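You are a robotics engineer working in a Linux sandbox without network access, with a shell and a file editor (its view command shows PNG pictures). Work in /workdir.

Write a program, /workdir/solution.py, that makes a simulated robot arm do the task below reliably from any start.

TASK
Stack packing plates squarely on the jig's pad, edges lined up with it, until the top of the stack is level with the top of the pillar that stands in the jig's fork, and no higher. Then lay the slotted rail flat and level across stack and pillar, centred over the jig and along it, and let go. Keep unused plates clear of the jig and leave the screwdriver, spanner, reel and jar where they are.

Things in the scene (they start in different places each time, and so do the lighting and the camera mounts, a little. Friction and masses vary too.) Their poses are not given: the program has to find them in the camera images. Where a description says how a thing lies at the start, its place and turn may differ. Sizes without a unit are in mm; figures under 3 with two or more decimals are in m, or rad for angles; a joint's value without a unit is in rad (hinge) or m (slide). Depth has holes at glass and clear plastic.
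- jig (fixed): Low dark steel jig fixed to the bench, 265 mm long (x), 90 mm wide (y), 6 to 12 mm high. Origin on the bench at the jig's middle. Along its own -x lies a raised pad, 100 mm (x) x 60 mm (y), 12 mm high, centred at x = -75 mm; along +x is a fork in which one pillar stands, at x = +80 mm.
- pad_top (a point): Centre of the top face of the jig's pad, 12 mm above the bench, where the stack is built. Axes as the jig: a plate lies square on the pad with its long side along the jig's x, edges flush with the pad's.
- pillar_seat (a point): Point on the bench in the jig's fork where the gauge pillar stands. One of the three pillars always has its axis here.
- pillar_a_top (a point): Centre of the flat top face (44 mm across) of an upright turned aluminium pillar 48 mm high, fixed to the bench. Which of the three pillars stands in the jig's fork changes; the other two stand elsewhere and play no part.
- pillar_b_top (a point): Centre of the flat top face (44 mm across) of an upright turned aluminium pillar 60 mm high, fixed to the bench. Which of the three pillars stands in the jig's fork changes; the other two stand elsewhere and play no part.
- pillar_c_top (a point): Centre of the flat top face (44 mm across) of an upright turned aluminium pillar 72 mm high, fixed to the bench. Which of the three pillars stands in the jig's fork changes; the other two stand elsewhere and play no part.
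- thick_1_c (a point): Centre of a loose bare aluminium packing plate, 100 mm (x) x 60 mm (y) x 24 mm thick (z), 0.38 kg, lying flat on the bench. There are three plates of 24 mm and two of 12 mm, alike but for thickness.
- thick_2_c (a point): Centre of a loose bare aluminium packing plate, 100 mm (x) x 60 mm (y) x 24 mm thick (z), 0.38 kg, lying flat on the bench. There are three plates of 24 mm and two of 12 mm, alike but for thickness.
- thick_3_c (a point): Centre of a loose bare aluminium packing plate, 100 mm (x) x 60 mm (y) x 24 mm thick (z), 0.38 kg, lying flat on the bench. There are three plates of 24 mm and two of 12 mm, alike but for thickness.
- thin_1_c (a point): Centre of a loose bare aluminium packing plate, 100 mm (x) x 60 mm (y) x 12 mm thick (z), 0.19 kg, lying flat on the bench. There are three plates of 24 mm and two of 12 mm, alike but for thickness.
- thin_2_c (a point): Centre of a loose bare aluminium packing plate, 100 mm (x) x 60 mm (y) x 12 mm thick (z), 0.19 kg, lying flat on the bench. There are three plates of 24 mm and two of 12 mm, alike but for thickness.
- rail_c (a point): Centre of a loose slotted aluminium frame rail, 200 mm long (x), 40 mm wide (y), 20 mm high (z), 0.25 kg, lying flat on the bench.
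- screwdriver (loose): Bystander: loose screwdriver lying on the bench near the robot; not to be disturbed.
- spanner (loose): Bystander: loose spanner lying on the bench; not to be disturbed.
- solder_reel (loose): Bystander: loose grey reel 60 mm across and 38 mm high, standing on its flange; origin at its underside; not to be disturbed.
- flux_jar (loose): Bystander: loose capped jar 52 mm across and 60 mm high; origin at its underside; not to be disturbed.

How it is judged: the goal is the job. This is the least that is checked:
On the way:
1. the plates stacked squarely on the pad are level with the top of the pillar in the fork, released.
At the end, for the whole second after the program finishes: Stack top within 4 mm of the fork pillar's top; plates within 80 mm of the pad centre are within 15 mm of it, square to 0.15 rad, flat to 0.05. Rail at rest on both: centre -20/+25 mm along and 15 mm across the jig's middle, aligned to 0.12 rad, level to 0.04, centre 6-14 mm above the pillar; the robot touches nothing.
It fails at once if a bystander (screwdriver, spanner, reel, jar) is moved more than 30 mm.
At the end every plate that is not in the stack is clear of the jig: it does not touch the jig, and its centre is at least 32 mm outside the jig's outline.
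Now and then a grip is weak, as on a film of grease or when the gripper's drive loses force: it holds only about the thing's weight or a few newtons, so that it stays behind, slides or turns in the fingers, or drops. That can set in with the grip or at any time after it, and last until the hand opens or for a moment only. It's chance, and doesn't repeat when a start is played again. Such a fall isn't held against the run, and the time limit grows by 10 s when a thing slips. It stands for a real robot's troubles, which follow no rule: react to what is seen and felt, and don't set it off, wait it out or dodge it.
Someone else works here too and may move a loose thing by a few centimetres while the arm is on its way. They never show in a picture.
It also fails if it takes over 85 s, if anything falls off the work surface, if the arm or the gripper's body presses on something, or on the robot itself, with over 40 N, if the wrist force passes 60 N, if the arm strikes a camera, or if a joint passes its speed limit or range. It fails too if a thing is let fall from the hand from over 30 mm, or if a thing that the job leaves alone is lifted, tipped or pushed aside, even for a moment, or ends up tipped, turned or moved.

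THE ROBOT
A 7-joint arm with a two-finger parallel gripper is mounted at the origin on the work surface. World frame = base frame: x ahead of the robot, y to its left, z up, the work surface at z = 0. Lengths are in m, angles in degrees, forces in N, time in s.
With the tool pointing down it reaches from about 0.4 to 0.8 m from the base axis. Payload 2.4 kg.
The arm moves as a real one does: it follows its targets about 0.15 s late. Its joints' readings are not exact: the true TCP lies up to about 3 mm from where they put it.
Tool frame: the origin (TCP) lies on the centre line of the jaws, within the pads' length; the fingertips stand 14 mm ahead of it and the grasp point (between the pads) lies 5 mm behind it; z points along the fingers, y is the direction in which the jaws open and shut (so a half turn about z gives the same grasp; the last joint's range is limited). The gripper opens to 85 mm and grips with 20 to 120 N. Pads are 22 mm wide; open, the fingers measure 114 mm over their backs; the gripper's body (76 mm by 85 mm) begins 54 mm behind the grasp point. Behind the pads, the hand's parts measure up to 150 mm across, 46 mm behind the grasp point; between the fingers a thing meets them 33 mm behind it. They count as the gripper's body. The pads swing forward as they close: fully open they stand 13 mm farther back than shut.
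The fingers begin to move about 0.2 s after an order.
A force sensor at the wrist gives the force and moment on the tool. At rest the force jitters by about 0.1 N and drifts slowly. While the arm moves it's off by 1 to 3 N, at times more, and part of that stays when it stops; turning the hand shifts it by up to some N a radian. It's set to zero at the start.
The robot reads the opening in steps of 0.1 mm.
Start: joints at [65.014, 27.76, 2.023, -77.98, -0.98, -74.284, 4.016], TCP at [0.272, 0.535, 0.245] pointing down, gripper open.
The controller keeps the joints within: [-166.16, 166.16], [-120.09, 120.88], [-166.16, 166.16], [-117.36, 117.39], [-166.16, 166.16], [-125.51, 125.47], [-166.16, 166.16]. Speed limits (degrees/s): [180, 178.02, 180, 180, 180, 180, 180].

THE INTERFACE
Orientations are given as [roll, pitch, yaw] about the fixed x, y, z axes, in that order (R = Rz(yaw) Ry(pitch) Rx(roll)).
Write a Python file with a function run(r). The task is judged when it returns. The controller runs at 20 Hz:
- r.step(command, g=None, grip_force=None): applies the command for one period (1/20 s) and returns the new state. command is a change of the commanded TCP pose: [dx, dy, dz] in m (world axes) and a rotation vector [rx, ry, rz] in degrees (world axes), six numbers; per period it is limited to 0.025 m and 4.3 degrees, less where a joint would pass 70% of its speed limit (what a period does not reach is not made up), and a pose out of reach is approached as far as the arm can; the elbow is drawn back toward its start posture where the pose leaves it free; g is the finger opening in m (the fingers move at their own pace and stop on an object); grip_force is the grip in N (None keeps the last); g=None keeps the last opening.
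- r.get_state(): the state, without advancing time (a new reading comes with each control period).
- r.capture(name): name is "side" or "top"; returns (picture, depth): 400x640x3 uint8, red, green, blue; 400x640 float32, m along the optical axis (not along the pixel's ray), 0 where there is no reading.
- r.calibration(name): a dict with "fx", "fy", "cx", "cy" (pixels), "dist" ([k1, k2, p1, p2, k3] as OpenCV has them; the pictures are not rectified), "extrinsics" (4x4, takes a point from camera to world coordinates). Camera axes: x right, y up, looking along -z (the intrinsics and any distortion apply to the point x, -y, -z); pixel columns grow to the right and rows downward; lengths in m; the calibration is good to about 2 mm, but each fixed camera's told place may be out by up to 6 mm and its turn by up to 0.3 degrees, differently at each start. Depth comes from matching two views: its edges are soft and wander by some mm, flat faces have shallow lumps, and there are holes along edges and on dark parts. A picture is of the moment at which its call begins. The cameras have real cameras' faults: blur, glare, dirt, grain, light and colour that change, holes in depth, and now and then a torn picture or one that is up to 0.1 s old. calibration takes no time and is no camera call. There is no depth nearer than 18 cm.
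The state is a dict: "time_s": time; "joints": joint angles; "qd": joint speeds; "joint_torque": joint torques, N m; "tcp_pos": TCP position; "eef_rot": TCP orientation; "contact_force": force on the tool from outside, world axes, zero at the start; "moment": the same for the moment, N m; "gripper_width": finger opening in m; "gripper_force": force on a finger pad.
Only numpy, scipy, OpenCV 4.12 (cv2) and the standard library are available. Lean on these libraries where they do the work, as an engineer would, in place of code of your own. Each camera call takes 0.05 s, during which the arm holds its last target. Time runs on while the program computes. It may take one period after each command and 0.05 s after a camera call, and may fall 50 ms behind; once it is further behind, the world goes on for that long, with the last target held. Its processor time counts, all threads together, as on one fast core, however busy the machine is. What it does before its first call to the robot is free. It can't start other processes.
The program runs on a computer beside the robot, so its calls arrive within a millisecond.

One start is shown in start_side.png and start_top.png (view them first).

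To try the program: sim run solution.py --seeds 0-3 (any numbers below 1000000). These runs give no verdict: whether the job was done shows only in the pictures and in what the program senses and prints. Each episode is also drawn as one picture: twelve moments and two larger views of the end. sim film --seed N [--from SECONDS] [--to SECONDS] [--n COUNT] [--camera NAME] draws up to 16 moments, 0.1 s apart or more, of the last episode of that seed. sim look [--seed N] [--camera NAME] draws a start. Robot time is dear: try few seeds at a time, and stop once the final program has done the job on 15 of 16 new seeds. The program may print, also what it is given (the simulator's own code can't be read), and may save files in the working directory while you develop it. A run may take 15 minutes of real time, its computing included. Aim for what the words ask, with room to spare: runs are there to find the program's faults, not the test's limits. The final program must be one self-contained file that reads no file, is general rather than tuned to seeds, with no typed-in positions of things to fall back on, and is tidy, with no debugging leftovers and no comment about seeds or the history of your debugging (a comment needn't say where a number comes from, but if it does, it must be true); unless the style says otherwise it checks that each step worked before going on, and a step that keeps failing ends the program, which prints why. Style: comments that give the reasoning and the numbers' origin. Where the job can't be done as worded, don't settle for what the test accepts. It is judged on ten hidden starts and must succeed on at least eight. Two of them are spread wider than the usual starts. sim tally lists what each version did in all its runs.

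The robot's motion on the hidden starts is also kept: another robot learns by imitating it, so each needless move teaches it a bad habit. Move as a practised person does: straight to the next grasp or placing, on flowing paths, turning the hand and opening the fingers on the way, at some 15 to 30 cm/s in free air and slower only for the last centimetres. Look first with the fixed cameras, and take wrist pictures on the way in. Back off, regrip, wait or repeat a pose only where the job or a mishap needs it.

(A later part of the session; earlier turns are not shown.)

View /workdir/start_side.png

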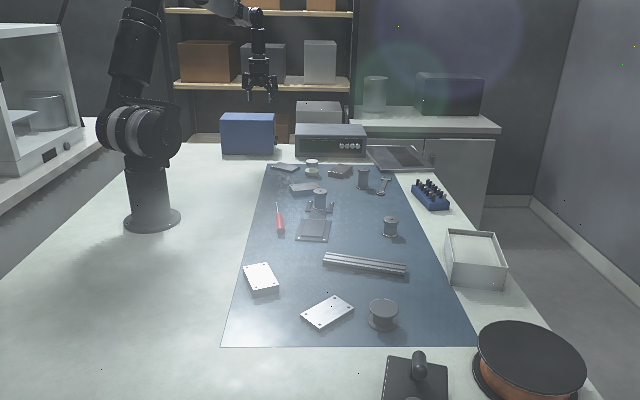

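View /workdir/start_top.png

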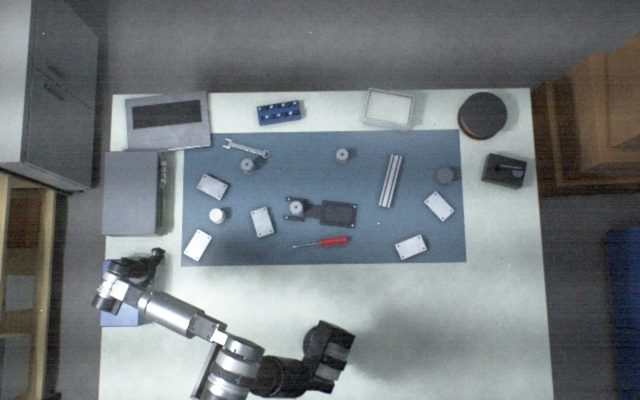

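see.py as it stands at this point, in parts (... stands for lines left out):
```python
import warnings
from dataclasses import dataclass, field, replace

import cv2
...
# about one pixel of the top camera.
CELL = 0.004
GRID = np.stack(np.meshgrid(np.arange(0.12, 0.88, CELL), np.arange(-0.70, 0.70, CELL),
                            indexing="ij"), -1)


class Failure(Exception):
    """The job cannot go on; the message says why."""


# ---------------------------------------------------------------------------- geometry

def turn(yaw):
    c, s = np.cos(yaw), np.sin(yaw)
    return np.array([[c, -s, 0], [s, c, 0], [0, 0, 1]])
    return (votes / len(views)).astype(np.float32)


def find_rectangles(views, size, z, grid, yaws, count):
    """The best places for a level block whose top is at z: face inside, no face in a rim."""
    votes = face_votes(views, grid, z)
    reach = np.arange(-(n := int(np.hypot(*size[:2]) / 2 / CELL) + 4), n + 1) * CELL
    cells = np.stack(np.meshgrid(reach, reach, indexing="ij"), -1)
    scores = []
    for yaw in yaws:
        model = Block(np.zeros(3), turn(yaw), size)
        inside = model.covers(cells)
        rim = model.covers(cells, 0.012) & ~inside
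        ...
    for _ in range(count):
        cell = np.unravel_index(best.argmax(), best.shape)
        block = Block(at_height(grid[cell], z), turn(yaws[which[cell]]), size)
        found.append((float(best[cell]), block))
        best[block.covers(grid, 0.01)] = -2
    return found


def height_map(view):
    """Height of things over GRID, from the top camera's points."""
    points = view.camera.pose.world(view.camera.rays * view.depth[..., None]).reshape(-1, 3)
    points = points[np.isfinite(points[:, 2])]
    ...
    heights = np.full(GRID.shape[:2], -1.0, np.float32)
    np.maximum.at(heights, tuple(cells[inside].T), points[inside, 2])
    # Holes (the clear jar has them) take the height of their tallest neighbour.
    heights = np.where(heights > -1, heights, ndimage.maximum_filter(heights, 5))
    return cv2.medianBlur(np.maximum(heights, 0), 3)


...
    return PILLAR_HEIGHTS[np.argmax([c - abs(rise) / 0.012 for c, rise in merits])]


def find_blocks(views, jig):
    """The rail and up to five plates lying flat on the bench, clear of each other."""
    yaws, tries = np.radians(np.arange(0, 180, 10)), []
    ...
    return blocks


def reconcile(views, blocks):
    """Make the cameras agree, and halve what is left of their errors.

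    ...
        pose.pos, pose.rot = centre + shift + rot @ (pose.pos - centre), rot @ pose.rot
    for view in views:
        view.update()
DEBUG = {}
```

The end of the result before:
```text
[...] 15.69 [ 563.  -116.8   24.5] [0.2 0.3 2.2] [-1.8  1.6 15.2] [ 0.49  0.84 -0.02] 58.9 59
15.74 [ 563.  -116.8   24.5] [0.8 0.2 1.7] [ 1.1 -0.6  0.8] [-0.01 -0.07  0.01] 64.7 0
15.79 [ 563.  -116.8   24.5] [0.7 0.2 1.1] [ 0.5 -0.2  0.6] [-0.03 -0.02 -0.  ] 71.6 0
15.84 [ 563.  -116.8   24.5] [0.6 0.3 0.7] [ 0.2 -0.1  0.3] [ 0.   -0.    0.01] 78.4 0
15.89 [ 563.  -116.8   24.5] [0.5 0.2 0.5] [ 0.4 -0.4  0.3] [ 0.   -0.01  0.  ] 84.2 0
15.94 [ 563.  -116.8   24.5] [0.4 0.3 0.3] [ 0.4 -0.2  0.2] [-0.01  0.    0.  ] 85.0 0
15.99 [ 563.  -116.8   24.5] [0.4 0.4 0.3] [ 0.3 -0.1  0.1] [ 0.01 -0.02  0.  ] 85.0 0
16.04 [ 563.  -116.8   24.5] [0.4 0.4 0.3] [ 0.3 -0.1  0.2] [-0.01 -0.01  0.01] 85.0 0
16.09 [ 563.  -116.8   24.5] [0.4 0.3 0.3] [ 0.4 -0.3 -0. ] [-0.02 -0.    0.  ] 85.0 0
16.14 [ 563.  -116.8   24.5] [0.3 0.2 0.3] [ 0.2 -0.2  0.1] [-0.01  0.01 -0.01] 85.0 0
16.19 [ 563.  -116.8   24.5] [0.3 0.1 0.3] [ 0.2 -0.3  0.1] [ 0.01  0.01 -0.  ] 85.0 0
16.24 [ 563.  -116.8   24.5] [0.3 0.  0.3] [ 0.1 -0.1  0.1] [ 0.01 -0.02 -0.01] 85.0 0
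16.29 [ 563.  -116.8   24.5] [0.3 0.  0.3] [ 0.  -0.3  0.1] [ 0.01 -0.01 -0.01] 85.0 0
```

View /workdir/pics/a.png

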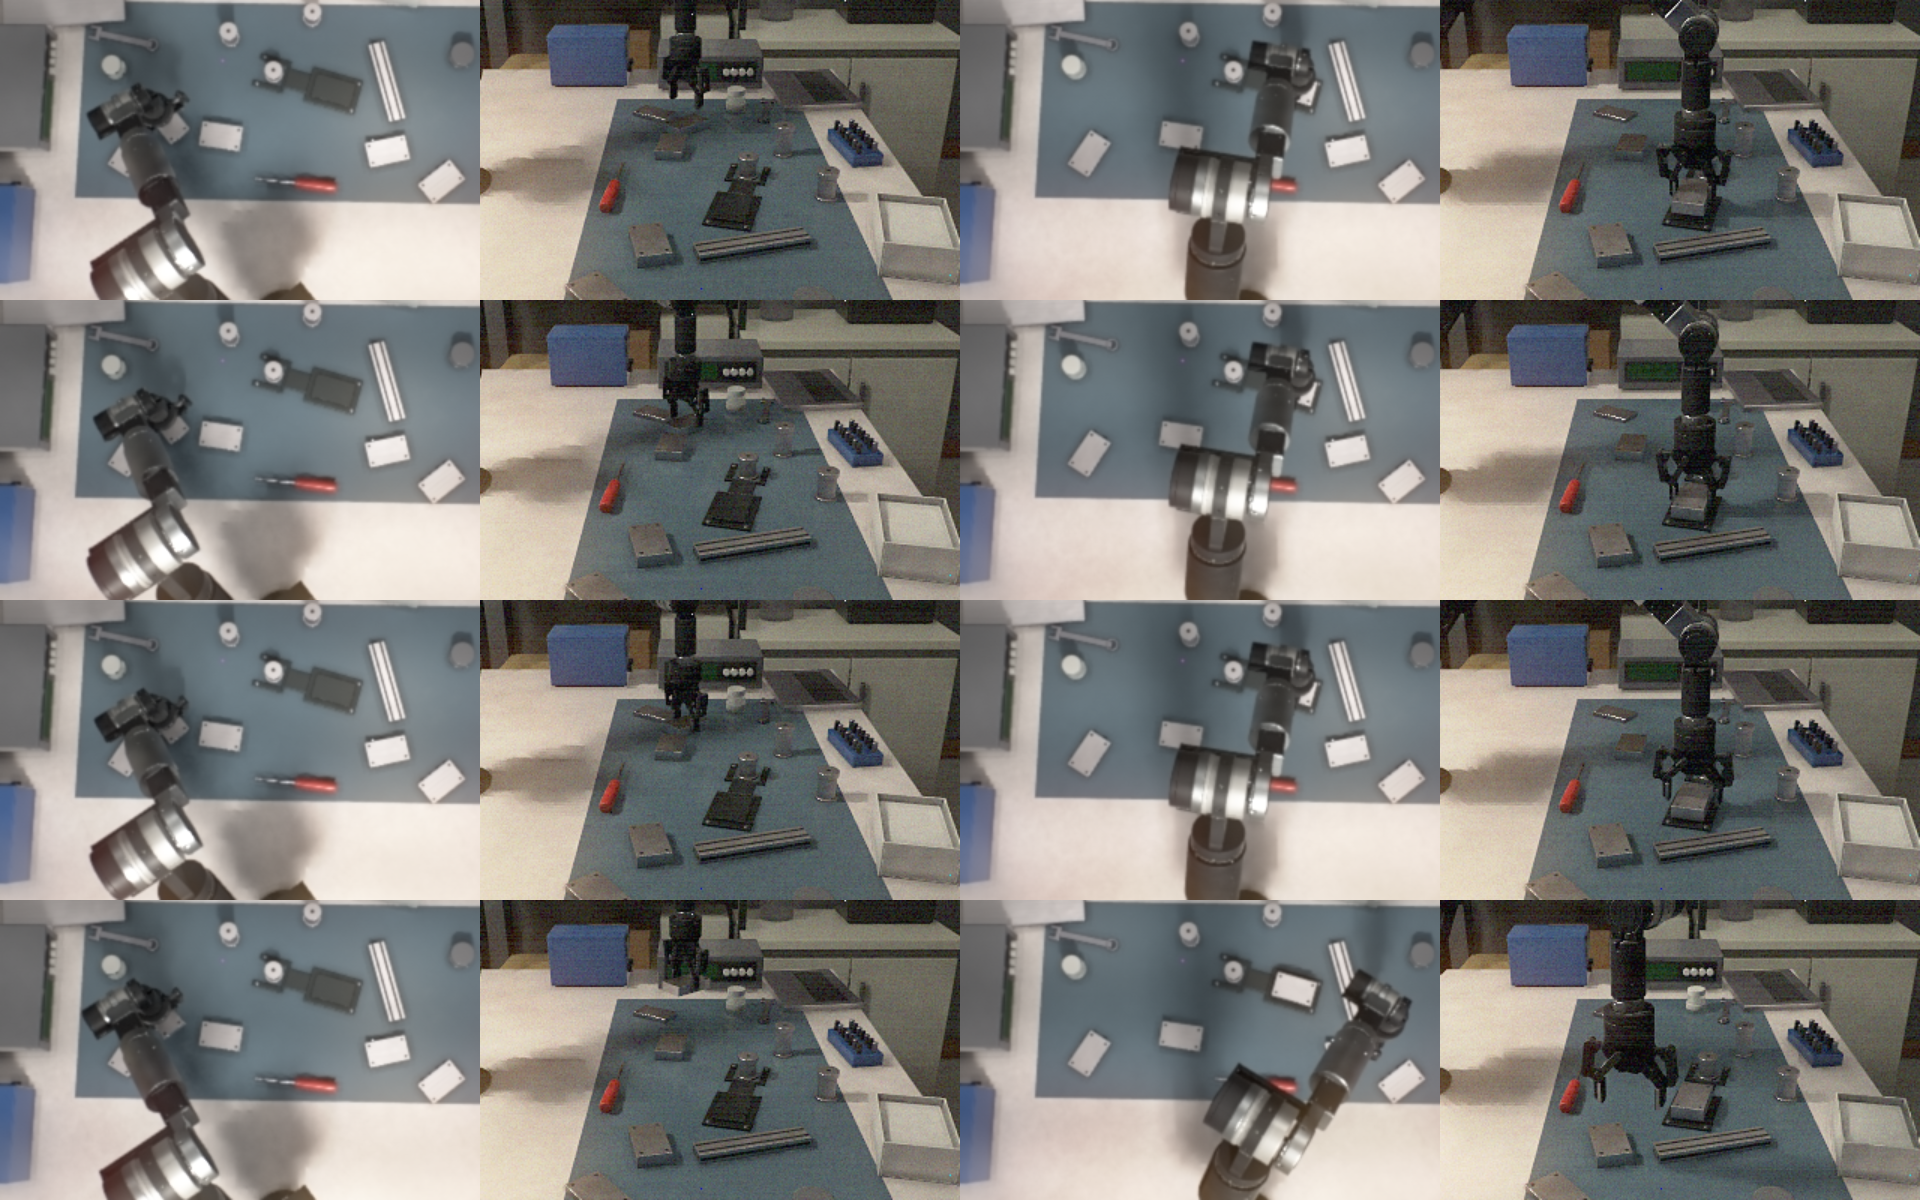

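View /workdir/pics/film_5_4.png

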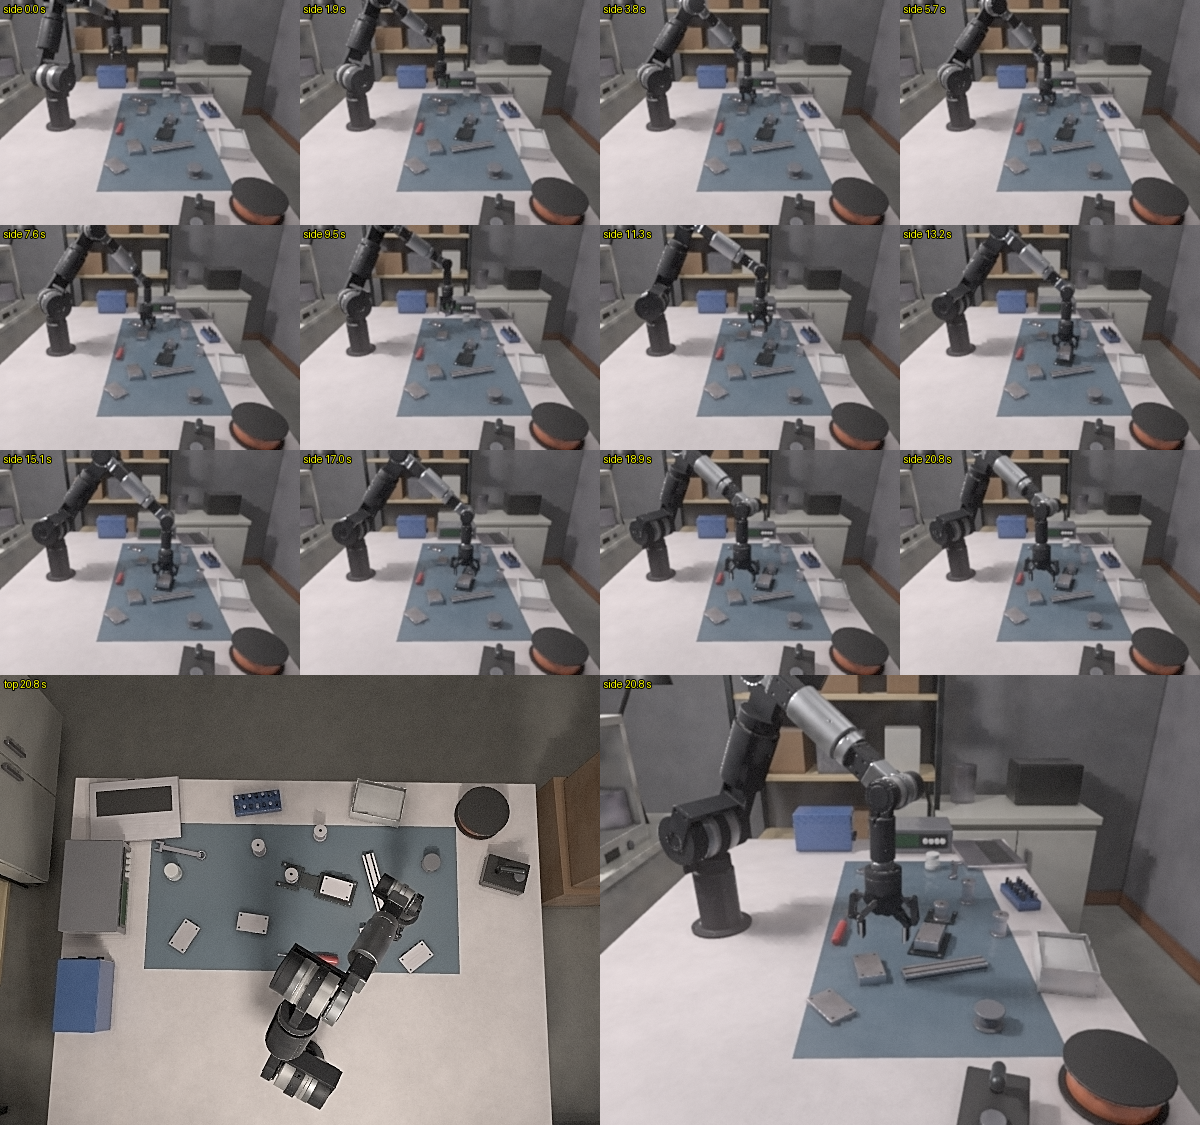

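```bash
cd /workdir; python3 - <<'E'
s=open('see.py').read()
s=s.replace("DEBUG = {}\n","")
s=s.replace('''class Failure(Exception):
    """The job cannot go on; the message says why."""
''','''class Failure(Exception):
    """The job cannot go on; the message says why."""


class Mishap(Exception):
    """A step went wrong in a way that a fresh look and another try may mend."""
''')
s=s.replace("import warnings\n","import itertools\n")
a=s.index("def find_blocks"); b=s.index("def reconcile")
s=s[:a]+'''def support(views, block):
    """How well depth bears a block out: 2 at best, about 1.5 usually, 0 if hidden or absent."""
    rim = Block(block.pos, block.rot, tuple(np.add(block.size, 0.020)))
    face, rim = block.face(-0.004), block.world(rim.edges()[0])
    votes = [(view.surface(face), view.surface(rim)) for view in views]
    seen = sum(np.mean(inside != 0) for inside, _ in votes)
    return sum(inside.mean() - around.mean() for inside, around in votes) / max(seen, 1.0)


def merit(views, block, contrast):
    """Depth and colour together; contrast is capped so that no bright edge outweighs depth."""
    return support(views, block) + min(contrast, 2.2) / 2


def find_blocks(views, jig):
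    """The rail and up to five plates lying flat on the bench, clear of each other."""
    yaws, tries = np.radians(np.arange(0, 180, 10)), []
    for size, count in ((RAIL, 2), (THICK, 5), (THIN, 6)):
        for block in find_rectangles(views, size, size[2], GRID, yaws, count):
            if jig.distance(block.pos) > 0.01:      # the pad itself looks like a thin plate
                block, contrast = fit_edges(views[:1], block)
                tries.append((merit(views, block, contrast), block))
    blocks, left = [], {RAIL: 1, THICK: 3, THIN: 2}
    DEBUG['blocks'] = []
    for value, block in sorted(tries, key=lambda t: -t[0]):
        ok = value > FOUND and left[block.size] and not any(b.covers(block.pos) for b in blocks)
        DEBUG['blocks'].append(('+' if ok else '-') + block.name[:5] + ' %.2f' % value)
        if ok:
            blocks.append(block)
            left[block.size] -= 1
    return blocks


def grid_around(point, reach):
    steps = np.arange(-reach, reach + CELL / 2, CELL)
    return np.stack(np.meshgrid(point[0] + steps, point[1] + steps, indexing="ij"), -1)


def track(views, block, others):
    """Find a block again within about 7 cm and 45 degrees of where it was; None if not seen."""
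    starts = [block]
    if block.tilt < 0.05:
        grid = grid_around(block.pos, block.size[0] / 2 + 0.07)
        yaws = block.yaw + np.radians(np.arange(-45, 46, 7.5))
        starts += find_rectangles(views, block.size, block.pos[2], grid, yaws, 1, others)
    fits = [fit_edges(views, start, spread)
            for start, spread in zip(starts, ((0.002, 0.002, 0.02), (0.003, 0.004, 0.05)))]
    # The old place wins a near tie: the hand hides parts of the block and blurs the evidence.
    merits = [merit(views, *fit) + bonus for fit, bonus in zip(fits, (0.1, 0.0))]
    DEBUG['track'] = (block.name, [v.camera.name for v in views], np.round(merits, 2), [round(f[1], 2) for f in fits], [np.round(np.r_[(f[0].pos - block.pos)[:2] * 1e3, np.degrees(wrap(f[0].yaw - block.yaw))], 1) for f in fits])
    print('     ', *DEBUG['track'])
    return fits[np.argmax(merits)][0] if max(merits) > SEEN else None


'''+s[b:]
s=s.replace('''def find_rectangles(views, size, z, grid, yaws, count):''','''def find_rectangles(views, size, z, grid, yaws, count, others=()):''')
s=s.replace('''    votes = face_votes(views, grid, z)
''','''    votes = face_votes(views, grid, z)
    for other in others:    # faces that are accounted for
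        if abs(other.pos[2] - z) < 0.01:
            votes[other.covers(grid, 0.004)] = -1
''')
s=s.replace("found.append((float(best[cell]), block))","found.append(block)")
s=s.replace('''                            indexing="ij"), -1)

''','''                            indexing="ij"), -1)
# Least merit (see merit()) of a block searched for anywhere, and of one expected nearby.
FOUND, SEEN = 2.0, 1.5

''',1)
s=s.replace('''    heights = np.where(heights > -1, heights, ndimage.maximum_filter(heights, 5))
    return cv2.medianBlur(np.maximum(heights, 0), 3)''','''    heights = cv2.medianBlur(np.where(heights > -1, heights, ndimage.maximum_filter(heights, 5)), 3)
    # Nothing near the job is 13 cm tall but the arm; it and what it hides are unknown.
    return np.where(ndimage.maximum_filter((heights > 0.13) | (heights < -0.5), 7), np.nan, heights)''')
s=s.replace('"""Height of things over GRID, from the top camera\'s points."""','"""Height of things over GRID, from the top camera\'s points; NaN where unknown."""')
open('see.py','w').write(s)
E
cat > act.py <<'E'


def find_fallen(views, block, others, extra):
    """Search for a block that fell near block.pos and may now lean on something.

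    `extra` is the height seen over GRID beyond what the known things account for.
    """
    grid = grid_around(block.pos, 0.22)
    yaws = np.radians(np.arange(0, 180, 10))
    flat = find_rectangles(views, block.size, block.size[2], grid, yaws, 2, others)
    fits = [(*fit_edges(views, start), 0.15) for start in flat]     # lying flat is likeliest
    near = np.linalg.norm(GRID - block.pos[:2], axis=-1) < 0.22
    labels, count = ndimage.label(ndimage.binary_opening(near & (extra > 0.007), iterations=2))
    areas = np.bincount(labels.ravel())[1:]
    for label in np.argsort(-areas)[:2] + 1:
        for start in lean_guesses(views[0], block.size, labels == label):
            fit = fit_edges(views, start, (0.005, 0.005, 0.08, 0.002, 0.04, 0.04))[0]
            fits.append((*fit_edges(views, fit, (0.002, 0.002, 0.02, 0.002, 0.03, 0.02)), 0.0))
    fits = [(merit(views, fit, contrast) + bonus, fit) for fit, contrast, bonus in fits
            if not any(np.linalg.norm(other.pos - fit.pos) < 0.02 and abs(other.pos[2] - fit.pos[2]) < 0.007
                       for other in others)]
    print('      fallen', [(round(m, 2), f.pos.round(3), round(np.degrees(f.yaw)), round(np.degrees(f.tilt))) for m, f in fits])
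    value, fit = max(fits, key=lambda f: f[0], default=(0, None))
    return fit if value > FOUND else None


def lean_guesses(view, size, cells):
    """Poses of a block whose top face is the plane through the points seen over some cells."""
    points = view.camera.pose.world(view.camera.rays * view.depth[..., None]).reshape(-1, 3)
    points = points[points[:, 2] < 0.13]
    points = points[lookup(ndimage.binary_erosion(cells), points)]
    if len(points) < 60:
        return []
    keep = np.ones(len(points), bool)
    for band in (0.012, 0.008, 0.006):
        plane = np.linalg.lstsq(at_height(points[keep], 1.0), points[keep, 2], rcond=None)[0]
        keep = abs(at_height(points, 1.0) @ plane - points[:, 2]) < band
    if keep.sum() < 40:
        return []
    tilt = Rotation.align_vectors([[-plane[0], -plane[1], 1]], [[0, 0, 1]])[0].as_matrix()
    frame = Pose(points[keep].mean(0), tilt)
    # The level search serves for a leaning face too, done in the frame of its plane.
    votes = lambda grid: view.surface(frame.world(at_height(grid, 0.0)))
    grid = grid_around((0, 0), size[0] / 2 + 0.05)
    found = best_rectangles(votes(grid).astype(np.float32), size, 0.0, grid, np.radians(np.arange(0, 180, 7.5)), 1)
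    return [Block(frame.world(b.pos), tilt @ b.rot, size) for b in found]


def lookup(layer, points):
    """Values of a map over GRID at some points."""
    cells = np.rint((points[..., :2] - GRID[0, 0]) / CELL).astype(int)
    return layer[np.clip(cells[..., 0], 0, layer.shape[0] - 1), np.clip(cells[..., 1], 0, layer.shape[1] - 1)]


def grown(heights, margin):
    """A height map with everything widened by a margin."""
    side = 2 * round(margin / CELL) + 1
    return cv2.dilate(heights, cv2.getStructuringElement(cv2.MORPH_ELLIPSE, (side, side)))


# ---------------------------------------------------------------------------- the arm

PERIOD = 0.05
LAG = 0.135             # s by which the arm was measured to trail its target
SPEED = 0.28            # m/s in free air
ACCELERATION = 0.9      # m/s^2; adds a tenth to the load on the grip
TURN_SPEED = np.radians(72)     # the controller allows 86 degrees/s
CREEP = 0.015           # m/s into a contact; 0.01 m/s was measured to give 9 N at once
MAX_OPENING = 0.085
# Grip in N: ample for 0.38 kg, yet a block that meets something slides before the wrist feels
# 60 N. The pads swing down as they shut, and a 50 N grip drove a plate hard into the bench.
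GRIP = 25
BUMP = 16               # N; above the heaviest load (4 N) plus the sensor's error in motion
MAX_TWIST = np.radians(150)     # hand against bearing from the base; joint 7 ends at 166


@dataclass
class Hand:
    """A TCP pose. The yaw is not wrapped, so it also says which way round the wrist is wound."""
    pos: np.ndarray
    yaw: float
    lean: np.ndarray = field(default_factory=lambda: np.zeros(3))   # rotation vector off vertical

    @property
    def vector(self):
        return np.r_[self.pos, self.yaw, self.lean]

    @property
    def frame(self):
        """Like a held block's: x along it, y across the jaws, z back up the hand."""
        return Pose(self.pos, Rotation.from_rotvec(self.lean).as_matrix() @ turn(self.yaw))

    def backed(self, distance):
        return replace(self, pos=self.frame.world((0, 0, distance)))


def hand_at(vector):
    return Hand(vector[:3].copy(), vector[3], vector[4:].copy())


def twists(pos, yaw):
    """The equivalent yaws, a half turn apart, that joint 7 can reach at a place."""
    bearing = np.arctan2(pos[1], pos[0])
    yaws = bearing + wrap(yaw - bearing) + np.pi * np.arange(-1, 2)
    return yaws[abs(yaws - bearing) < MAX_TWIST]


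def tip_reach(opening):
    """How far the fingertips stand ahead of the TCP: 14 mm shut, 1 mm open, on an arc between."""
    return 0.014 - 0.013 * (opening / MAX_OPENING) ** 2.5


def hand_points(opening):
    """The underside of the hand, from the sheet's sizes, in Hand.frame."""
    half = opening / 2
    parts = [lattice(0.038, 0.0425, 0.012) + (0, 0, 0.059), lattice(0.02, half, 0.012) + (0, 0, 0.038)]
    for side in (1, -1):
        parts += [lattice(0.011, 0.007, 0.006) + (0, side * (half + 0.007), -tip_reach(opening)),
                  lattice(0.016, 0.005, 0.008) + (0, side * (half + 0.019), 0.028),
                  lattice(0.020, 0.005, 0.008) + (0, side * (half + 0.028), 0.046)]
    return np.vstack(parts)


def plan_path(start, goal, heights, body, rise, sink):
    """A single arc from start to goal, as rows of Hand.vector.

    The hand backs straight out by `rise` and comes straight in over the last `sink`. Between
    them runs the shortest cubic Bezier curve with upright ends that carries the points `body`
    over the height map, and the hand turns on the way.
    """
    a, b = start.backed(rise).vector, goal.backed(sink).vector
    u = np.linspace(0, 1, 61)[:, None]
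    across = u * u * (3 - 2 * u)
    arc = a + across * (b - a)
    # Bow outward where the chord would pass nearer the base than the arm reaches.
    radius = np.linalg.norm(arc[:, :2], axis=1, keepdims=True)
    bow = 4 * across * (1 - across)
    lack = min(0.43, radius[0, 0], radius[-1, 0]) - radius
    arc[:, :2] *= 1 + max(0.0, (lack[1:-1] / bow[1:-1]).max()) * bow / radius

    points = np.array([hand_at(row).frame.world(body) for row in arc[::2]])
    above = points[..., 2] - arc[::2, 2:3]
    # Margins: 8 mm up and sideways at the ends, and 20 mm once 6 cm away from them.
    away = np.minimum(*(np.linalg.norm(arc[::2, :2] - end[:2], axis=1) for end in (a, b)))
    share = np.clip(away / 0.06, 0, 1)
    tight, wide = ((lookup(grown(heights, m), points) + m - above).max(1) for m in (0.008, 0.020))
    need = tight + share * (wide - tight)
    z0, z3 = max(a[2], need[0]), max(b[2], need[-1])
    weights = np.hstack([(1 - u) ** 3, 3 * u * (1 - u) ** 2, 3 * u * u * (1 - u), u ** 3])
    # Some upright run-in and run-out is kept on long moves, so that the bends are not sharp.
    least = min(0.05, 0.2 * np.linalg.norm(b[:2] - a[:2]))
    lifts = np.arange(0, 0.30, 0.01)
    z1, z2 = (z.ravel() for z in np.meshgrid(z0 + lifts + (least if rise else 0), z3 + lifts + least))
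    curves = np.c_[np.full_like(z1, z0), z1, z2, np.full_like(z1, z3)] @ weights.T
    shortfall = np.maximum(need - curves[:, ::2], 0).max(1)
    lengths = np.hypot(np.diff(curves), np.linalg.norm(np.diff(arc[:, :2], axis=0), axis=1)).sum(1)
    arc[:, 2] = curves[np.argmin(lengths + 100 * np.maximum(shortfall - 0.002, 0))]

    path = np.vstack([start.vector, arc, goal.vector])
    s = path_length(path)
    even = np.linspace(0, s[-1], int(s[-1] / 0.001) + 3)
    return np.column_stack([np.interp(even, s, column) for column in path.T])


def turn_angles(path):
    return np.linalg.norm(np.diff(path[:, 3:], axis=0), axis=1)


def path_length(path):
    """Distance along a path; a turn counts as the way a point 5 cm out would go."""
    steps = np.hypot(np.linalg.norm(np.diff(path[:, :3], axis=0), axis=1), 0.05 * turn_angles(path))
    return np.r_[0, np.cumsum(np.maximum(steps, 1e-9))]


def timing(path, limit):
    """Times for a path's points, within the speed, turning and acceleration limits.

    `limit` gives a further speed limit from the distance still to go.
    """
    s = path_length(path)
    step = np.diff(s)
    bend = np.linalg.norm(np.gradient(np.gradient(path[:, :3], s, axis=0), s, axis=0), axis=1)
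    bend = ndimage.gaussian_filter1d(bend, 3, mode="nearest")
    speed = np.minimum.reduce([np.full_like(s, SPEED), limit(s[-1] - s),
                               np.sqrt(1.5 * ACCELERATION / (bend + 1e-6)),
                               np.r_[TURN_SPEED * step / (turn_angles(path) + 1e-12), 0]])
    speed[0] = 0
    # Under a constant acceleration v^2 grows by 2 a s: one running minimum for each direction.
    ramp = 2 * ACCELERATION * s
    squared = np.minimum(np.minimum.accumulate(speed ** 2 - ramp) + ramp,
                         np.minimum.accumulate((speed ** 2 + ramp)[::-1])[::-1] - ramp)
    speed = np.sqrt(np.maximum(squared, 1e-10))
    return np.r_[0, np.cumsum(2 * step / (speed[1:] + speed[:-1]))]


class Arm:
    """Keeps the commanded pose, since the controller only takes changes of it."""

    def __init__(self, robot):
        self.robot = robot
        self.state = robot.get_state()
        self.opening = MAX_OPENING
        self.target = Hand(self.pos, np.radians(self.state["eef_rot"][2]))
        self.adopt_actual_pose()

    @property
    def pos(self):
        return np.array(self.state["tcp_pos"])

    @property
    def force(self):
        return np.array(self.state["contact_force"])

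    @property
    def width(self):
        return self.state["gripper_width"]

    def adopt_actual_pose(self):
        """At rest and free of contact, the controller's target is where the arm is."""
        rot = Rotation.from_euler("xyz", self.state["eef_rot"], degrees=True).as_matrix() * (1, -1, -1)
        lean, yaw = lean_and_yaw(rot)
        self.target = Hand(self.pos, self.target.yaw + wrap(yaw - self.target.yaw, 2 * np.pi), lean)

    def step(self, goal=None):
        """One period toward a pose, within the controller's 25 mm and 4.3 degrees."""
        old = self.target
        change = (goal or old).vector - old.vector
        excess = max(1, np.linalg.norm(change[:3]) / 0.024, np.linalg.norm(change[3:]) / np.radians(4.2))
        self.target = hand_at(old.vector + change / excess)
        rotation = Rotation.from_matrix(self.target.frame.rot @ old.frame.rot.T).as_rotvec(degrees=True)
        self.state = self.robot.step([*(self.target.pos - old.pos), *rotation], g=self.opening, grip_force=GRIP)

    def wait(self, seconds, until=lambda: False):
        for _ in range(round(seconds / PERIOD)):
            if until():
                break
            self.step()

    def follow(self, path, limit=lambda togo: togo + SPEED):
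        """Drive along a path, yielding the distance to go after each period."""
        times, s = timing(path, limit), path_length(path)
        for t in np.arange(1, int(times[-1] / PERIOD) + 2) * PERIOD:
            self.step(hand_at(np.array([np.interp(t, times, column) for column in path.T])))
            yield s[-1] - np.interp(t, times, s)

    def brake(self):
        """Stop in free air, running out over a few periods instead of with a jolt."""
        pace = (self.target.pos - self.pos) / LAG * PERIOD
        for share in (0.6, 0.3):
            self.step(replace(self.target, pos=self.target.pos + share * pace * (1, 1, pace[2] > 0)))

    def guard(self):
        """On an unexpected contact, take the target back behind the hand at once."""
        if np.linalg.norm(self.force) > BUMP:
            away = replace(self.target, pos=self.pos + 0.006 * self.force / np.linalg.norm(self.force))
            self.step(away)
            self.step(away)
            raise Mishap("the hand touched something")


def lean_and_yaw(rot):
    """Split a rotation into a turn about the vertical, then a lean about a level axis."""
    lean = Rotation.align_vectors([rot[:, 2]], [[0, 0, 1]])[0]
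    return lean.as_rotvec(), Pose(None, lean.as_matrix().T @ rot).yaw


# ---------------------------------------------------------------------------- the job

@dataclass
class Grasp:
    hand: Hand
    opening: float
    offset: np.ndarray      # the TCP in the block's frame
    cost: float             # in seconds of motion that it would be worth to do better


class Job:
    def __init__(self, robot):
        self.robot = robot
        self.arm = Arm(robot)
        self.cameras = [Camera(name, robot.calibration(name)) for name in ("top", "side")]
        views = self.look(3)
        for view in views:
            view.camera.level(view.depth)
            view.update()
        jig = find_jig(views, height_map(views[0]))
        self.loose = find_blocks(views, jig)
        reconcile(views, self.loose)
        jig = fit_edges(views[:1], jig, (0.003, 0.003, 0.01))[0]
        jig.pillar = gauge_pillar(views, jig)
        self.jig = fit_edges(views, jig, (0.002, 0.002, 0.01))[0]
        self.built = []         # what has been laid on the pad, bottom first; the rail comes last
        self.held = None
        self.clutter = np.zeros(GRID.shape[:2], np.float32)
        self.map_clutter(views[0])
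        print(DEBUG)
        print(f"pillar {jig.pillar * 1000:.0f} mm; found: " + ", ".join(b.name for b in self.loose))

    # ---- knowing the scene

    def look(self, shots=1, cameras=None):
        return [View(camera, [self.robot.capture(camera.name) for _ in range(shots)])
                for camera in cameras or self.cameras]

    def others(self, block):
        return [b for b in self.loose + self.built if b is not block]

    def map_clutter(self, view):
        """Map everything but the blocks; hidden places keep what was known of them."""
        heights = height_map(view)
        heights[heights < 0.010] = 0        # the depth's lumps reach about 8 mm
        # The spanner and the screwdriver's shaft are too low for depth, but are thin and bright.
        grey = view.sample(view.picture.mean(2), at_height(GRID, 0.0))
        ground = cv2.morphologyEx(grey, cv2.MORPH_OPEN, np.ones((9, 9), np.uint8))
        bright = (grey > 1.35 * cv2.blur(ground, (3, 3)) + 10) & (heights == 0)
        heights[bright] = 0.006
        keep = np.isnan(heights) | (self.jig.distance(GRID) < 0.006)
        for block in self.others(None):
            keep |= block.covers(GRID, 0.010)
        self.clutter = np.where(keep, self.clutter, heights).astype(np.float32)
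        local = self.jig.local(at_height(GRID, 0.0))
        for part, z in ((self.jig.distance(GRID) == 0, JIG_HEIGHT), (self.seat(THIN, 0).covers(GRID), PAD_TOP),
                        (np.hypot(local[..., 0] - PILLAR_X, local[..., 1]) < PILLAR_RADIUS, self.jig.pillar)):
            self.clutter[part] = z

    def heights(self, without=None):
        heights = self.clutter.copy()
        for block in self.others(without):
            points = block.world(lattice(block.size[0] / 2 - 0.001, block.size[1] / 2 - 0.001, 0.0025))
            cells = np.clip(np.rint((points[:, :2] - GRID[0, 0]) / CELL).astype(int), 0, np.array(heights.shape) - 1)
            np.maximum.at(heights, tuple(cells.T), points[:, 2].astype(np.float32))
        return heights

    def seat(self, size, below):
        """Where a block belongs on top of `below` metres of plates."""
        x = 0.0 if size == RAIL else PAD_X
        return Block(self.jig.world((x, 0, PAD_TOP + below + size[2])), self.jig.rot, size)

    def recheck(self, views, block):
        """True if a block is seen where it was, False if it has moved, None if it is not seen.

        Less than 7 mm or 5 degrees is within what a partly hidden block is measured to, so
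        then the earlier, clearer sighting stands.
        """
        seen = track(views, block, self.others(block))
        if seen is None:
            return None
        if np.linalg.norm(seen.pos - block.pos) < 0.007 and abs(wrap(seen.yaw - block.yaw)) < 0.09:
            return True
        block.pos, block.rot = seen.pos, seen.rot
        return False

    def check_top(self, views):
        """Check the last thing laid. If it is out of line it counts as loose again."""
        if not self.built:
            return
        block = self.built[-1]
        for attempt in range(2):    # one picture may be torn, so doubt gets a second look
            trial = replace(block)
            seen = track(views, trial, self.others(block))
            seat = self.seat(block.size, sum(b.size[2] for b in self.built[:-1]))
            if seen is not None:
                error = seat.local(seen.pos)
                print('   CHECK', block.name, (error * 1e3).round(1), round(np.degrees(wrap(seen.yaw - seat.yaw)), 1))
                # Half of what the job tolerates: 15 mm, and 0.12 rad for the rail.
                if np.hypot(*error[:2]) < 0.0075 and abs(wrap(seen.yaw - seat.yaw)) < 0.06:
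                    return
            if attempt == 0:
                views = self.look(3)
        self.loose.append(self.built.pop())
        if seen is None:
            raise Lost(block, f"the {block.name} is not seen where it was laid")
        block.pos, block.rot = seen.pos, seen.rot
        raise Mishap(f"the {block.name} lies out of line")

    # ---- deciding

    def choose_grasp(self, block):
        """The grasp across a block's middle, or as near to it as the things around allow."""
        heights = self.heights(block)
        maps = [grown(heights, margin) for margin in (0.0, 0.004, 0.008, 0.012)]
        lean, yaw = lean_and_yaw(block.rot)
        width, thickness = block.size[1:]
        # The fingertips stop 3 mm short of the underside, which is what the TCP may be out by.
        deepest = thickness - 0.003
        best = None
        for shift, play, bite in itertools.product((0, 0.01, -0.01, 0.02, -0.02, 0.03, -0.03), (0.025, 0.016),
                                                   sorted({deepest, 0.006, min(deepest, 0.012)}, reverse=True)):
            cost = 60 * abs(shift) + 60 * (0.025 - play) + 1.5 * (1 - bite / deepest)
            if best and cost >= best.cost:
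                continue
            offset = np.array([shift, 0, tip_reach(width) - bite])
            hand = Hand(block.world(offset), yaw, lean)
            points = hand.frame.world(np.vstack([hand_points(width + play), hand_points(width)]))
            room = sum((points[:, 2] - lookup(m, points)).min() > 0.0015 for m in maps)
            cost += (100, 12, 5, 1.5, 0)[room]
            if not best or cost < best.cost:
                best = Grasp(hand, width + play, offset, cost)
        # The sheet gives the reach as about 0.4 to 0.8 m; a leaning block is harder to take.
        best.cost += 300 * max(0, abs(np.hypot(*block.pos[:2]) - 0.6) - 0.19) + 5 * block.tilt
        if block.tilt > 0.8 or (lookup(heights, block.face(-0.01)) > block.face(-0.01)[:, 2] + 0.006).mean() > 0.1:
            best.cost += 100        # too steep, or something lies on it
        return best

    def fouls_jig(self, block):
        """The job wants spare plates off the jig and their centres 32 mm out; 5 mm is added."""
        return self.jig.distance(block.pos) < 0.037 or self.jig.distance(block.face()).min() < 0.003

    def next_move(self):
        """The block to move next and its seat (None for a place out of the way), or None."""
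        below = sum(b.size[2] for b in self.built if b.size != RAIL)
        lacking = self.jig.pillar - PAD_TOP - below
        plates = [b for b in self.loose if b.size != RAIL]
        rail = next((b for b in self.loose if b.size == RAIL), None)
        fouling = sorted((b for b in self.loose if self.fouls_jig(b)), key=lambda b: -b.pos[2])
        if lacking < 0.001:
            spare = [b for b in fouling if b is not rail]
            if spare:
                return (rail if fouling[0] is rail else spare[0]), None
            if rail:
                return rail, self.seat(RAIL, below)
            if self.built[-1].size != RAIL:
                raise Failure("the rail is not to be found")
            return None

        # Cost in seconds: 3 for taking and laying a plate, plus the way there and back.
        pad = self.seat(THIN, 0)
        def way(a, b):
            return np.linalg.norm((a.pos - b.pos)[:2]) / SPEED + 0.4 * abs(wrap(a.yaw - b.yaw)) / TURN_SPEED
        grasps = {b: self.choose_grasp(b).cost for b in plates}
        usable = [b for b in plates if grasps[b] < 100]
        plans = [(sum(3 + grasps[b] + 2 * way(b, pad) - 12 * (b in fouling) for b in chosen)
                  + way(self.arm.target, first) - way(pad, first) - 0.3 * (first.size == THICK)
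                  - 5 * (first in fouling[:1]), first)
                 for count in range(1, 6) for chosen in itertools.combinations(usable, count)
                 if abs(sum(b.size[2] for b in chosen) - lacking) < 0.001 for first in chosen]
        if not plans:
            raise Failure(f"no plates that can be gripped make up the last {lacking * 1000:.0f} mm")
        block = min(plans, key=lambda plan: plan[0])[1]
        in_the_way = [b for b in fouling if b is not block and pad.covers(b.face(), 0.02).any()]
        return (in_the_way[0], None) if in_the_way else (block, self.seat(block.size, below))

    def free_place(self, block):
        """The nearest bare place on the bench for a block and the fingers beside it."""
        room = ndimage.distance_transform_edt(self.heights(block) == 0) * CELL
        free = ((room > block.size[0] / 2 + 0.025) & (self.jig.distance(GRID) > 0.08)
                & (abs(np.linalg.norm(GRID, axis=-1) - 0.58) < 0.14))
        if not free.any():
            raise Failure(f"there is no room to put the {block.name} aside")
        spots = GRID[free]
        spot = spots[np.linalg.norm(spots - block.pos[:2], axis=1).argmin()]
        return Block(at_height(spot, block.size[2]), turn(block.yaw), block.size)

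    # ---- acting

    def way_out(self, heights, body):
        """How far the hand must back straight out before it is free to move sideways."""
        frame = self.arm.target.frame
        under = lookup(heights, frame.world(lattice(0.011, 0.035))).max()
        depth = under + 0.008 - frame.world(body)[:, 2].min()
        return float(np.clip(depth, 0, 0.045))

    def take(self, block, seat):
        """Reach for a block and grip it. Returns the grasp, or None if the block has moved."""
        arm, grasp = self.arm, self.choose_grasp(block)
        print('%.2f take' % arm.state['time_s'], block.name, block.pos.round(3), grasp.offset.round(4), grasp.opening, round(grasp.cost, 1))
        if grasp.cost >= 100:
            raise Failure(f"the fingers cannot get at the {block.name}")
        # Of the two ways round, take the one with the least turning there and on to the seat.
        grasp.hand.yaw = min(twists(block.pos, grasp.hand.yaw), key=lambda yaw: (
            abs(yaw - arm.target.yaw) + abs(twists(seat.pos, seat.yaw) - yaw).min()))
        heights, body = self.heights(), hand_points(max(grasp.opening, arm.opening))
        clear = tip_reach(grasp.opening) - grasp.offset[2]      # way to go when level with its top
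        rise = self.way_out(heights, body)
        path = plan_path(arm.target, grasp.hand, heights, body, rise, clear + 0.012)
        length, looked = path_length(path)[-1], False
        for togo in arm.follow(path, lambda togo: 0.07 + 2.5 * np.maximum(togo - clear, 0)):
            arm.guard()
            if length - togo >= rise:
                arm.opening = grasp.opening
            # A last look while there is still room to stop, as someone may have moved it. The
            # side camera sees under the hand; the arm is in the top camera's way.
            if not looked and togo < clear + 0.022:
                looked = True
                if not self.recheck(self.look(1, self.cameras[1:]), replace_in(self, block)):
                    state = self.recheck(self.look(3), block)
                    if state is None:
                        raise Lost(block, f"the {block.name} is not where it was")
                    if not state:
                        return None
        arm.wait(1.0, lambda: abs(arm.width - grasp.opening) < 0.003)
        arm.opening = 0.0
        arm.step()
        # The fingers take 0.2 s to start, and the arm is off the jig: time to check the stack.
        if self.built:
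            self.check_top(self.look())
        arm.wait(1.0, lambda: arm.width < block.size[1] + 0.001 and arm.state["gripper_force"] > GRIP / 2)
        print('%.2f gripped' % arm.state['time_s'], arm.width, arm.state['gripper_force'], arm.force.round(1), ((arm.pos - grasp.hand.pos) * 1e3).round(1))
        if abs(arm.width - block.size[1]) > 0.004:
            raise Lost(block, f"the fingers did not close on the {block.name}")
        return grasp

    def lay(self, block, grasp, seat):
        """Carry the held block to its seat, feel it touch down and let go."""
        arm = self.arm
        # The block's own frame may be a half turn from the hand's.
        offset = arm.target.frame.rot.T @ block.rot @ grasp.offset
        yaw = min(twists(seat.pos, seat.yaw), key=lambda y: abs(y - arm.target.yaw))
        goal = Hand(seat.pos + turn(yaw) @ offset, yaw)
        under = lattice(block.size[0] / 2, block.size[1] / 2, 0.008) - offset - (0, 0, block.size[2])
        body = np.vstack([hand_points(block.size[1]), under])
        # The path runs on 8 mm past the seat, so that it is the touch that ends it.
        beyond = 0.008
        path = plan_path(arm.target, goal.backed(-beyond), self.heights(block), body, 0.010, beyond + 0.012)
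        forces = []
        for togo in arm.follow(path, lambda togo: CREEP + 4.0 * np.maximum(togo - beyond - 0.002, 0)):
            if arm.width < block.size[1] - 0.005:
                block.pos = arm.pos
                arm.opening = grasp.opening
                arm.brake()
                raise Lost(block, f"the {block.name} slipped out of the fingers")
            forces.append(arm.force[2])
            if togo > beyond + 0.04:
                arm.guard()
                continue
            # Touching down early, it has slid or turned in the grip: a firmer push seats it.
            early = arm.pos[2] - goal.pos[2] > 0.003
            if forces[-1] - np.median(forces[-12:]) > (12 if early else 3.5) or forces[-1] > 12:
                break
        else:
            raise Failure(f"the {block.name} found nothing to rest on")
        print('%.2f touch' % arm.state['time_s'], ((arm.pos - goal.pos) * 1e3).round(1), np.round(forces[-4:], 1))
        arm.opening = block.size[1] + 0.018
        arm.step(replace(arm.target, pos=np.r_[arm.target.pos[:2], arm.pos[2]]))
        block.pos, block.rot = seat.pos.copy(), seat.rot

    def finish_release(self):
        self.arm.wait(0.8, lambda: self.arm.width > self.arm.opening - 0.008)

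    def withdraw(self, goal):
        arm, heights = self.arm, self.heights()
        body = hand_points(max(arm.opening, arm.width))
        for _ in arm.follow(plan_path(arm.target, goal, heights, body, self.way_out(heights, body), 0)):
            arm.guard()
        arm.wait(0.15)

    def search(self, block):
        """Find a block that has gone astray, moving the arm out of view only if need be."""
        arm = self.arm
        arm.wait(0.4)       # a fall of 15 cm and its bounce are over by then
        for aside in (False, True):
            if aside:
                # 0.6 rad round the base takes the whole arm off the spot in the top picture.
                bearing = np.arctan2(block.pos[1], block.pos[0])
                swing = 0.6 if bearing < 0.35 else -0.6
                self.withdraw(Hand(turn(bearing + swing) @ (0.5, 0, 0.18), arm.target.yaw + swing))
            views = self.look(3)
            extra = np.nan_to_num(height_map(views[0]) - grown(self.heights(block), 0.004))
            found = find_fallen(views, block, self.others(block) + [self.seat(THIN, -THIN[2])], extra)
            # With the arm above it, only a block lying plainly on the bench is trusted.
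            if found and (aside or (found.pos[2] == block.size[2] and not self.fouls_jig(found))):
                block.pos, block.rot = found.pos, found.rot
                break
        else:
            print(f"the {block.name} is not found lying so that it can be gripped")
            self.loose.remove(block)
        if aside:
            for other in self.loose:
                if other is not block:
                    self.recheck(views, other)
            self.map_clutter(views[0])

    def advance(self):
        """Do the next thing that the job needs. Returns True when there is none left."""
        arm, move = self.arm, self.next_move()
        self.finish_release()
        if move is None:
            self.withdraw(arm.target.backed(0.07))
            self.check_top(self.look())
            return True
        block, seat = move
        place = seat or self.free_place(block)
        grasp = self.take(block, place)
        if grasp is None:
            raise Mishap(f"the {block.name} has been moved")
        self.lay(block, grasp, place)
        if seat:
            self.loose.remove(block)
            self.built.append(block)
        return False

    def run(self):
        mishaps = 0
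        while True:
            done = len(self.built)
            try:
                if self.advance():
                    return
                if len(self.built) > done:
                    mishaps = max(0, mishaps - 1)
            except Mishap as mishap:
                print(f"{self.arm.state['time_s']:.1f} s: {mishap}")
                mishaps += 1
                if mishaps > 5:
                    raise Failure(f"too much has gone wrong; last: {mishap}") from None
                if self.arm.opening == 0:
                    self.arm.opening = MAX_OPENING
                    self.arm.wait(0.3)
                if isinstance(mishap, Lost):
                    self.search(mishap.block)


def replace_in(job, block):
    return block


class Lost(Mishap):
    def __init__(self, block, message):
        super().__init__(message)
        self.block = block


def run(r):
    try:
        Job(r).run()
        print("done: the stack is level with the pillar and the rail lies across both")
    except Failure as failure:
        print(f"stopped: {failure}")
DEBUG = {}
E
python3 - <<'E'
s=open('/workdir/see.py').read()
s=s.replace('''            votes[other.covers(grid, 0.004)] = -1
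''','''            votes[other.covers(grid, 0.004)] = -1
    return best_rectangles(votes, size, z, grid, yaws, count)


def best_rectangles(votes, size, z, grid, yaws, count):
''')
a=open('/workdir/act.py').read()
a=a.replace('''                if not self.recheck(self.look(1, self.cameras[1:]), replace_in(self, block)):
''','''                if not unmoved(track(self.look(1, self.cameras[1:]), block, self.others(block)), block):
''').replace('''def replace_in(job, block):
    return block
''','''def unmoved(seen, block):
    """Within 7 mm and 5 degrees, which is what a partly hidden block is measured to."""
    return (seen is not None and np.linalg.norm(seen.pos - block.pos) < 0.007
            and abs(wrap(seen.yaw - block.yaw)) < 0.09)
''')
open('/workdir/solution.py','w').write(s+a)
E
cat > tail.py <<'E'

import traceback
_run=run
def run(r):
    r=Rec(r)
    try: _run(r)
    except Exception: print(traceback.format_exc())
    finally: r.save()
E
cat > go.sh <<'E'
cat solution.py rec.py tail.py $2 > dev.py; sim run dev.py --seeds $1
E
sh go.sh 0-1
```

```text
seed 0: ran (18.2 s, 0.45 s of it while the program computed)
  peaks (forces smoothed over 0.04 s; joint_speed as a share of its limit): {'wrist_N': 21.67, 'joint_speed': 0.38}
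  printed:
    {'jig': [np.float64(2.1), np.float64(1.75), np.float64(1.53), np.float64(1.44), np.float64(1.43), np.float64(1.43)], 'blocks': ['+thin  2.93', '+thick 2.50', '+rail 2.41', '+thin  2.38', '+thick 2.34', '+thick 2.18', '-rail 1.66', '-thin  1.64', '-thin  1.64', '-thin  1.47', '-thick 1.34', '-thick 1.32'], 'reg': (6, array([-0.7, -0.9,  1. ,  1.2, -0. , -2.9]), np.float64(0.15)), 'pillar': [[1.38, 10.41], [2.17, -1.12], [1.04, -39.36]]}
    pillar 60 mm; found: thin plate, thick plate, rail, thin plate, thick plate, thick plate
    0.00 take thick plate [0.45  0.405 0.024] [ 0.      0.     -0.0124] 0.08499999999999999 0.0
          thick plate ['side'] [2.1  2.07] [np.float32(1.54), np.float32(1.56)] [array([-0.4,  1.1,  2.5]), array([ 0.1, -0.8,  1.8])]
    3.00 gripped 0.059496 25.82210898399353 [-2.  -5.   6.5] [ 0.2 -0.  -0.2]
    5.70 touch [ 0.4  0.4 -0.2] [-2.8 -3.  -3.  26.4]
    6.00 take thick plate [ 0.541 -0.329  0.024] [ 0.      0.     -0.0124] 0.08499999999999999 0.0
          thick plate ['side'] [2.62 2.51] [np.float32(2.84), np.float32(2.84)] [array([-0.3,  0.1,  0.2]), array([-0.3,  0.2,  0.1])]
          thick plate ['top', 'side'] [2.6  2.52] [np.float32(2.75), np.float32(2.66)] [array([ 2.2, -1.6,  0. ]), array([ 2. , -1.3,  0. ])]
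       CHECK thick plate [-0.9 -2.6  0. ] 0.0
    8.60 gripped 0.059496 26.114663779735565 [ 0.2 -1.4  5.1] [-0.   0.1 -0.2]
    10.95 touch [-0.7  0.  -0.2] [-3.2 -3.2 -3.1 13.7]
    11.25 take rail [ 0.467 -0.215  0.02 ] [ 0.     0.    -0.005] 0.065 0.0
          rail ['side'] [2.44 2.24] [np.float32(1.84), np.float32(1.79)] [array([ 0.3, -0.3,  0.1]), array([0.3, 0.2, 0.1])]
          thick plate ['top', 'side'] [2.84 2.74] [np.float64(2.72), np.float64(2.66)] [array([ 1.2, -1.9,  0.3]), array([ 1.5, -2.2,  0.7])]
       CHECK thick plate [-1.4 -1.7  0. ] 0.3
    13.50 gripped 0.039368 26.771815717220306 [ 2.9 -2.6  4.6] [0.4 0.2 0.3]
    15.75 touch [0.5 0.1 0.3] [-2.2 -2.5 -2.2 21.6]
          rail ['top', 'side'] [2.61 2.53] [np.float32(1.64), np.float32(1.59)] [array([ 2. , -1.6,  0.2]), array([-0.8, -9.5,  0.4])]
       CHECK rail [-0.9 -2.4  0. ] 0.2
    done: the stack is level with the pillar and the rail lies across both
    key 216728
seed 1: ran (24.18 s, 0.53 s of it while the program computed)
  peaks (forces smoothed over 0.04 s; joint_speed as a share of its limit): {'wrist_N': 25.64, 'joint_speed': 0.28}
  printed:
    {'jig': [np.float64(2.13), np.float64(1.7), np.float64(1.63), np.float64(1.57), np.float64(1.54), np.float64(1.42)], 'blocks': ['+thin  2.86', '+rail 2.69', '+thick 2.67', '+thin  2.45', '+thick 2.43', '+thick 2.33', '-thin  1.49', '-thick 1.46', '-thin  1.38', '-rail 1.30', '-thin  1.26', '-thick 1.23'], 'reg': (6, array([-2.2,  2.3,  1.7, -0.6, -0.1,  3.6]), np.float64(0.54)), 'pillar': [[1.14, 10.09], [1.47, 0.57], [0.9, -18.69]]}
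    pillar 60 mm; found: thin plate, rail, thick plate, thin plate, thick plate, thick plate
    0.00 take thick plate [0.336 0.375 0.024] [ 0.      0.     -0.0124] 0.08499999999999999 0.0
          thick plate ['side'] [2.29 2.1 ] [np.float32(1.47), np.float32(1.52)] [array([1.4, 3.2, 0.2]), array([1.2, 6.3, 1.5])]
    2.91 gripped 0.059496 23.417603373527527 [-2.1 -3.9 14.1] [0.5 0.4 0.8]
    3.1 s: the hand touched something
    3.41 take thick plate [0.336 0.375 0.024] [ 0.      0.     -0.0124] 0.08499999999999999 0.0
          thick plate ['side'] [2.19 1.99] [np.float32(1.35), np.float32(1.38)] [array([1.1, 3.6, 0.2]), array([0.5, 5.4, 2.4])]
    4.56 gripped 0.059496 23.97196590900421 [-3.5 -2.6 13.2] [0.4 0.5 0.7]
    5.1 s: the thick plate slipped out of the fingers
          fallen [(np.float64(2.61), array([0.333, 0.376, 0.024]), 68, 0), (np.float64(1.71), array([0.429, 0.327, 0.024]), 1, 0)]
    5.88 take thick plate [0.333 0.376 0.024] [ 0.      0.     -0.0124] 0.08499999999999999 0.0
          thick plate ['side'] [2.45 2.36] [np.float32(1.75), np.float32(1.79)] [array([0.4, 1.1, 0.1]), array([-0.3,  0.8,  0.5])]
    7.23 gripped 0.059496 23.320895433425903 [-1.9 -4.1 14.3] [0.3 1.  0.8]
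    7.4 s: the hand touched something
    7.73 take thick plate [0.333 0.376 0.024] [ 0.      0.     -0.0124] 0.08499999999999999 0.0
          thick plate ['side'] [2.03 1.93] [np.float32(1.36), np.float32(1.43)] [array([-0.2,  0.7,  2.5]), array([-0.6,  1.4,  3.4])]
    8.88 gripped 0.059496 23.683200180530548 [-2.8 -3.4 13.4] [0.5 0.4 0.6]
    11.78 touch [0.5 0.5 0.7] [-3.5 -3.6 -3.6 18.6]
    12.08 take thick plate [ 0.507 -0.444  0.024] [ 0.      0.     -0.0124] 0.08499999999999999 0.0
          thick plate ['side'] [3.11 3.02] [np.float32(2.6), np.float32(2.6)] [array([0.4, 0.7, 0.2]), array([0.5, 0.6, 0.3])]
          thick plate ['top', 'side'] [2.51 2.4 ] [np.float32(2.72), np.float32(2.64)] [array([ 0.7, -3.7, -0. ]), array([ 0.7, -3.6,  0.2])]
       CHECK thick plate [-3.7 -0.7  0. ] -0.0
    14.73 gripped 0.059496 26.07123166322708 [-3.9  5.7  7.8] [0.1 0.3 0.3]
    17.13 touch [0.3 0.1 0.4] [-3.1 -3.2 -3.4 13.9]
    17.43 take rail [ 0.619 -0.249  0.02 ] [ 0.     0.    -0.005] 0.065 0.0
          rail ['side'] [2.73 2.64] [np.float32(1.77), np.float32(1.75)] [array([-4.4, -0.8,  0.2]), array([ -0.1, -15. ,   1.1])]
          thick plate ['top', 'side'] [2.64 2.5 ] [np.float32(2.44), np.float32(2.4)] [array([ 1. , -2.1,  0.5]), array([ 1.1, -0.8,  0.4])]
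       CHECK thick plate [-2.1 -1.   0. ] 0.5
    19.63 gripped 0.039368 27.19706028699875 [ 2.6 -0.  -0.2] [0.8 0.5 1. ]
    21.73 touch [ 0.4 -0.1  1.1] [-2.9 -2.8 -2.5 11.9]
          rail ['top', 'side'] [2.48 2.41] [np.float32(1.39), np.float32(1.4)] [array([0.1, 0.8, 0.6]), array([ 0.1, -0.5,  0.7])]
       CHECK rail [ 0.8 -0.1  0. ] 0.6
    done: the stack is level with the pillar and the rail lies across both
    key 199222
seed 0 drawn, picture: /workdir/pics/film_7_0.png
seed 1 drawn, picture: /workdir/pics/film_7_1.png
2 run
```

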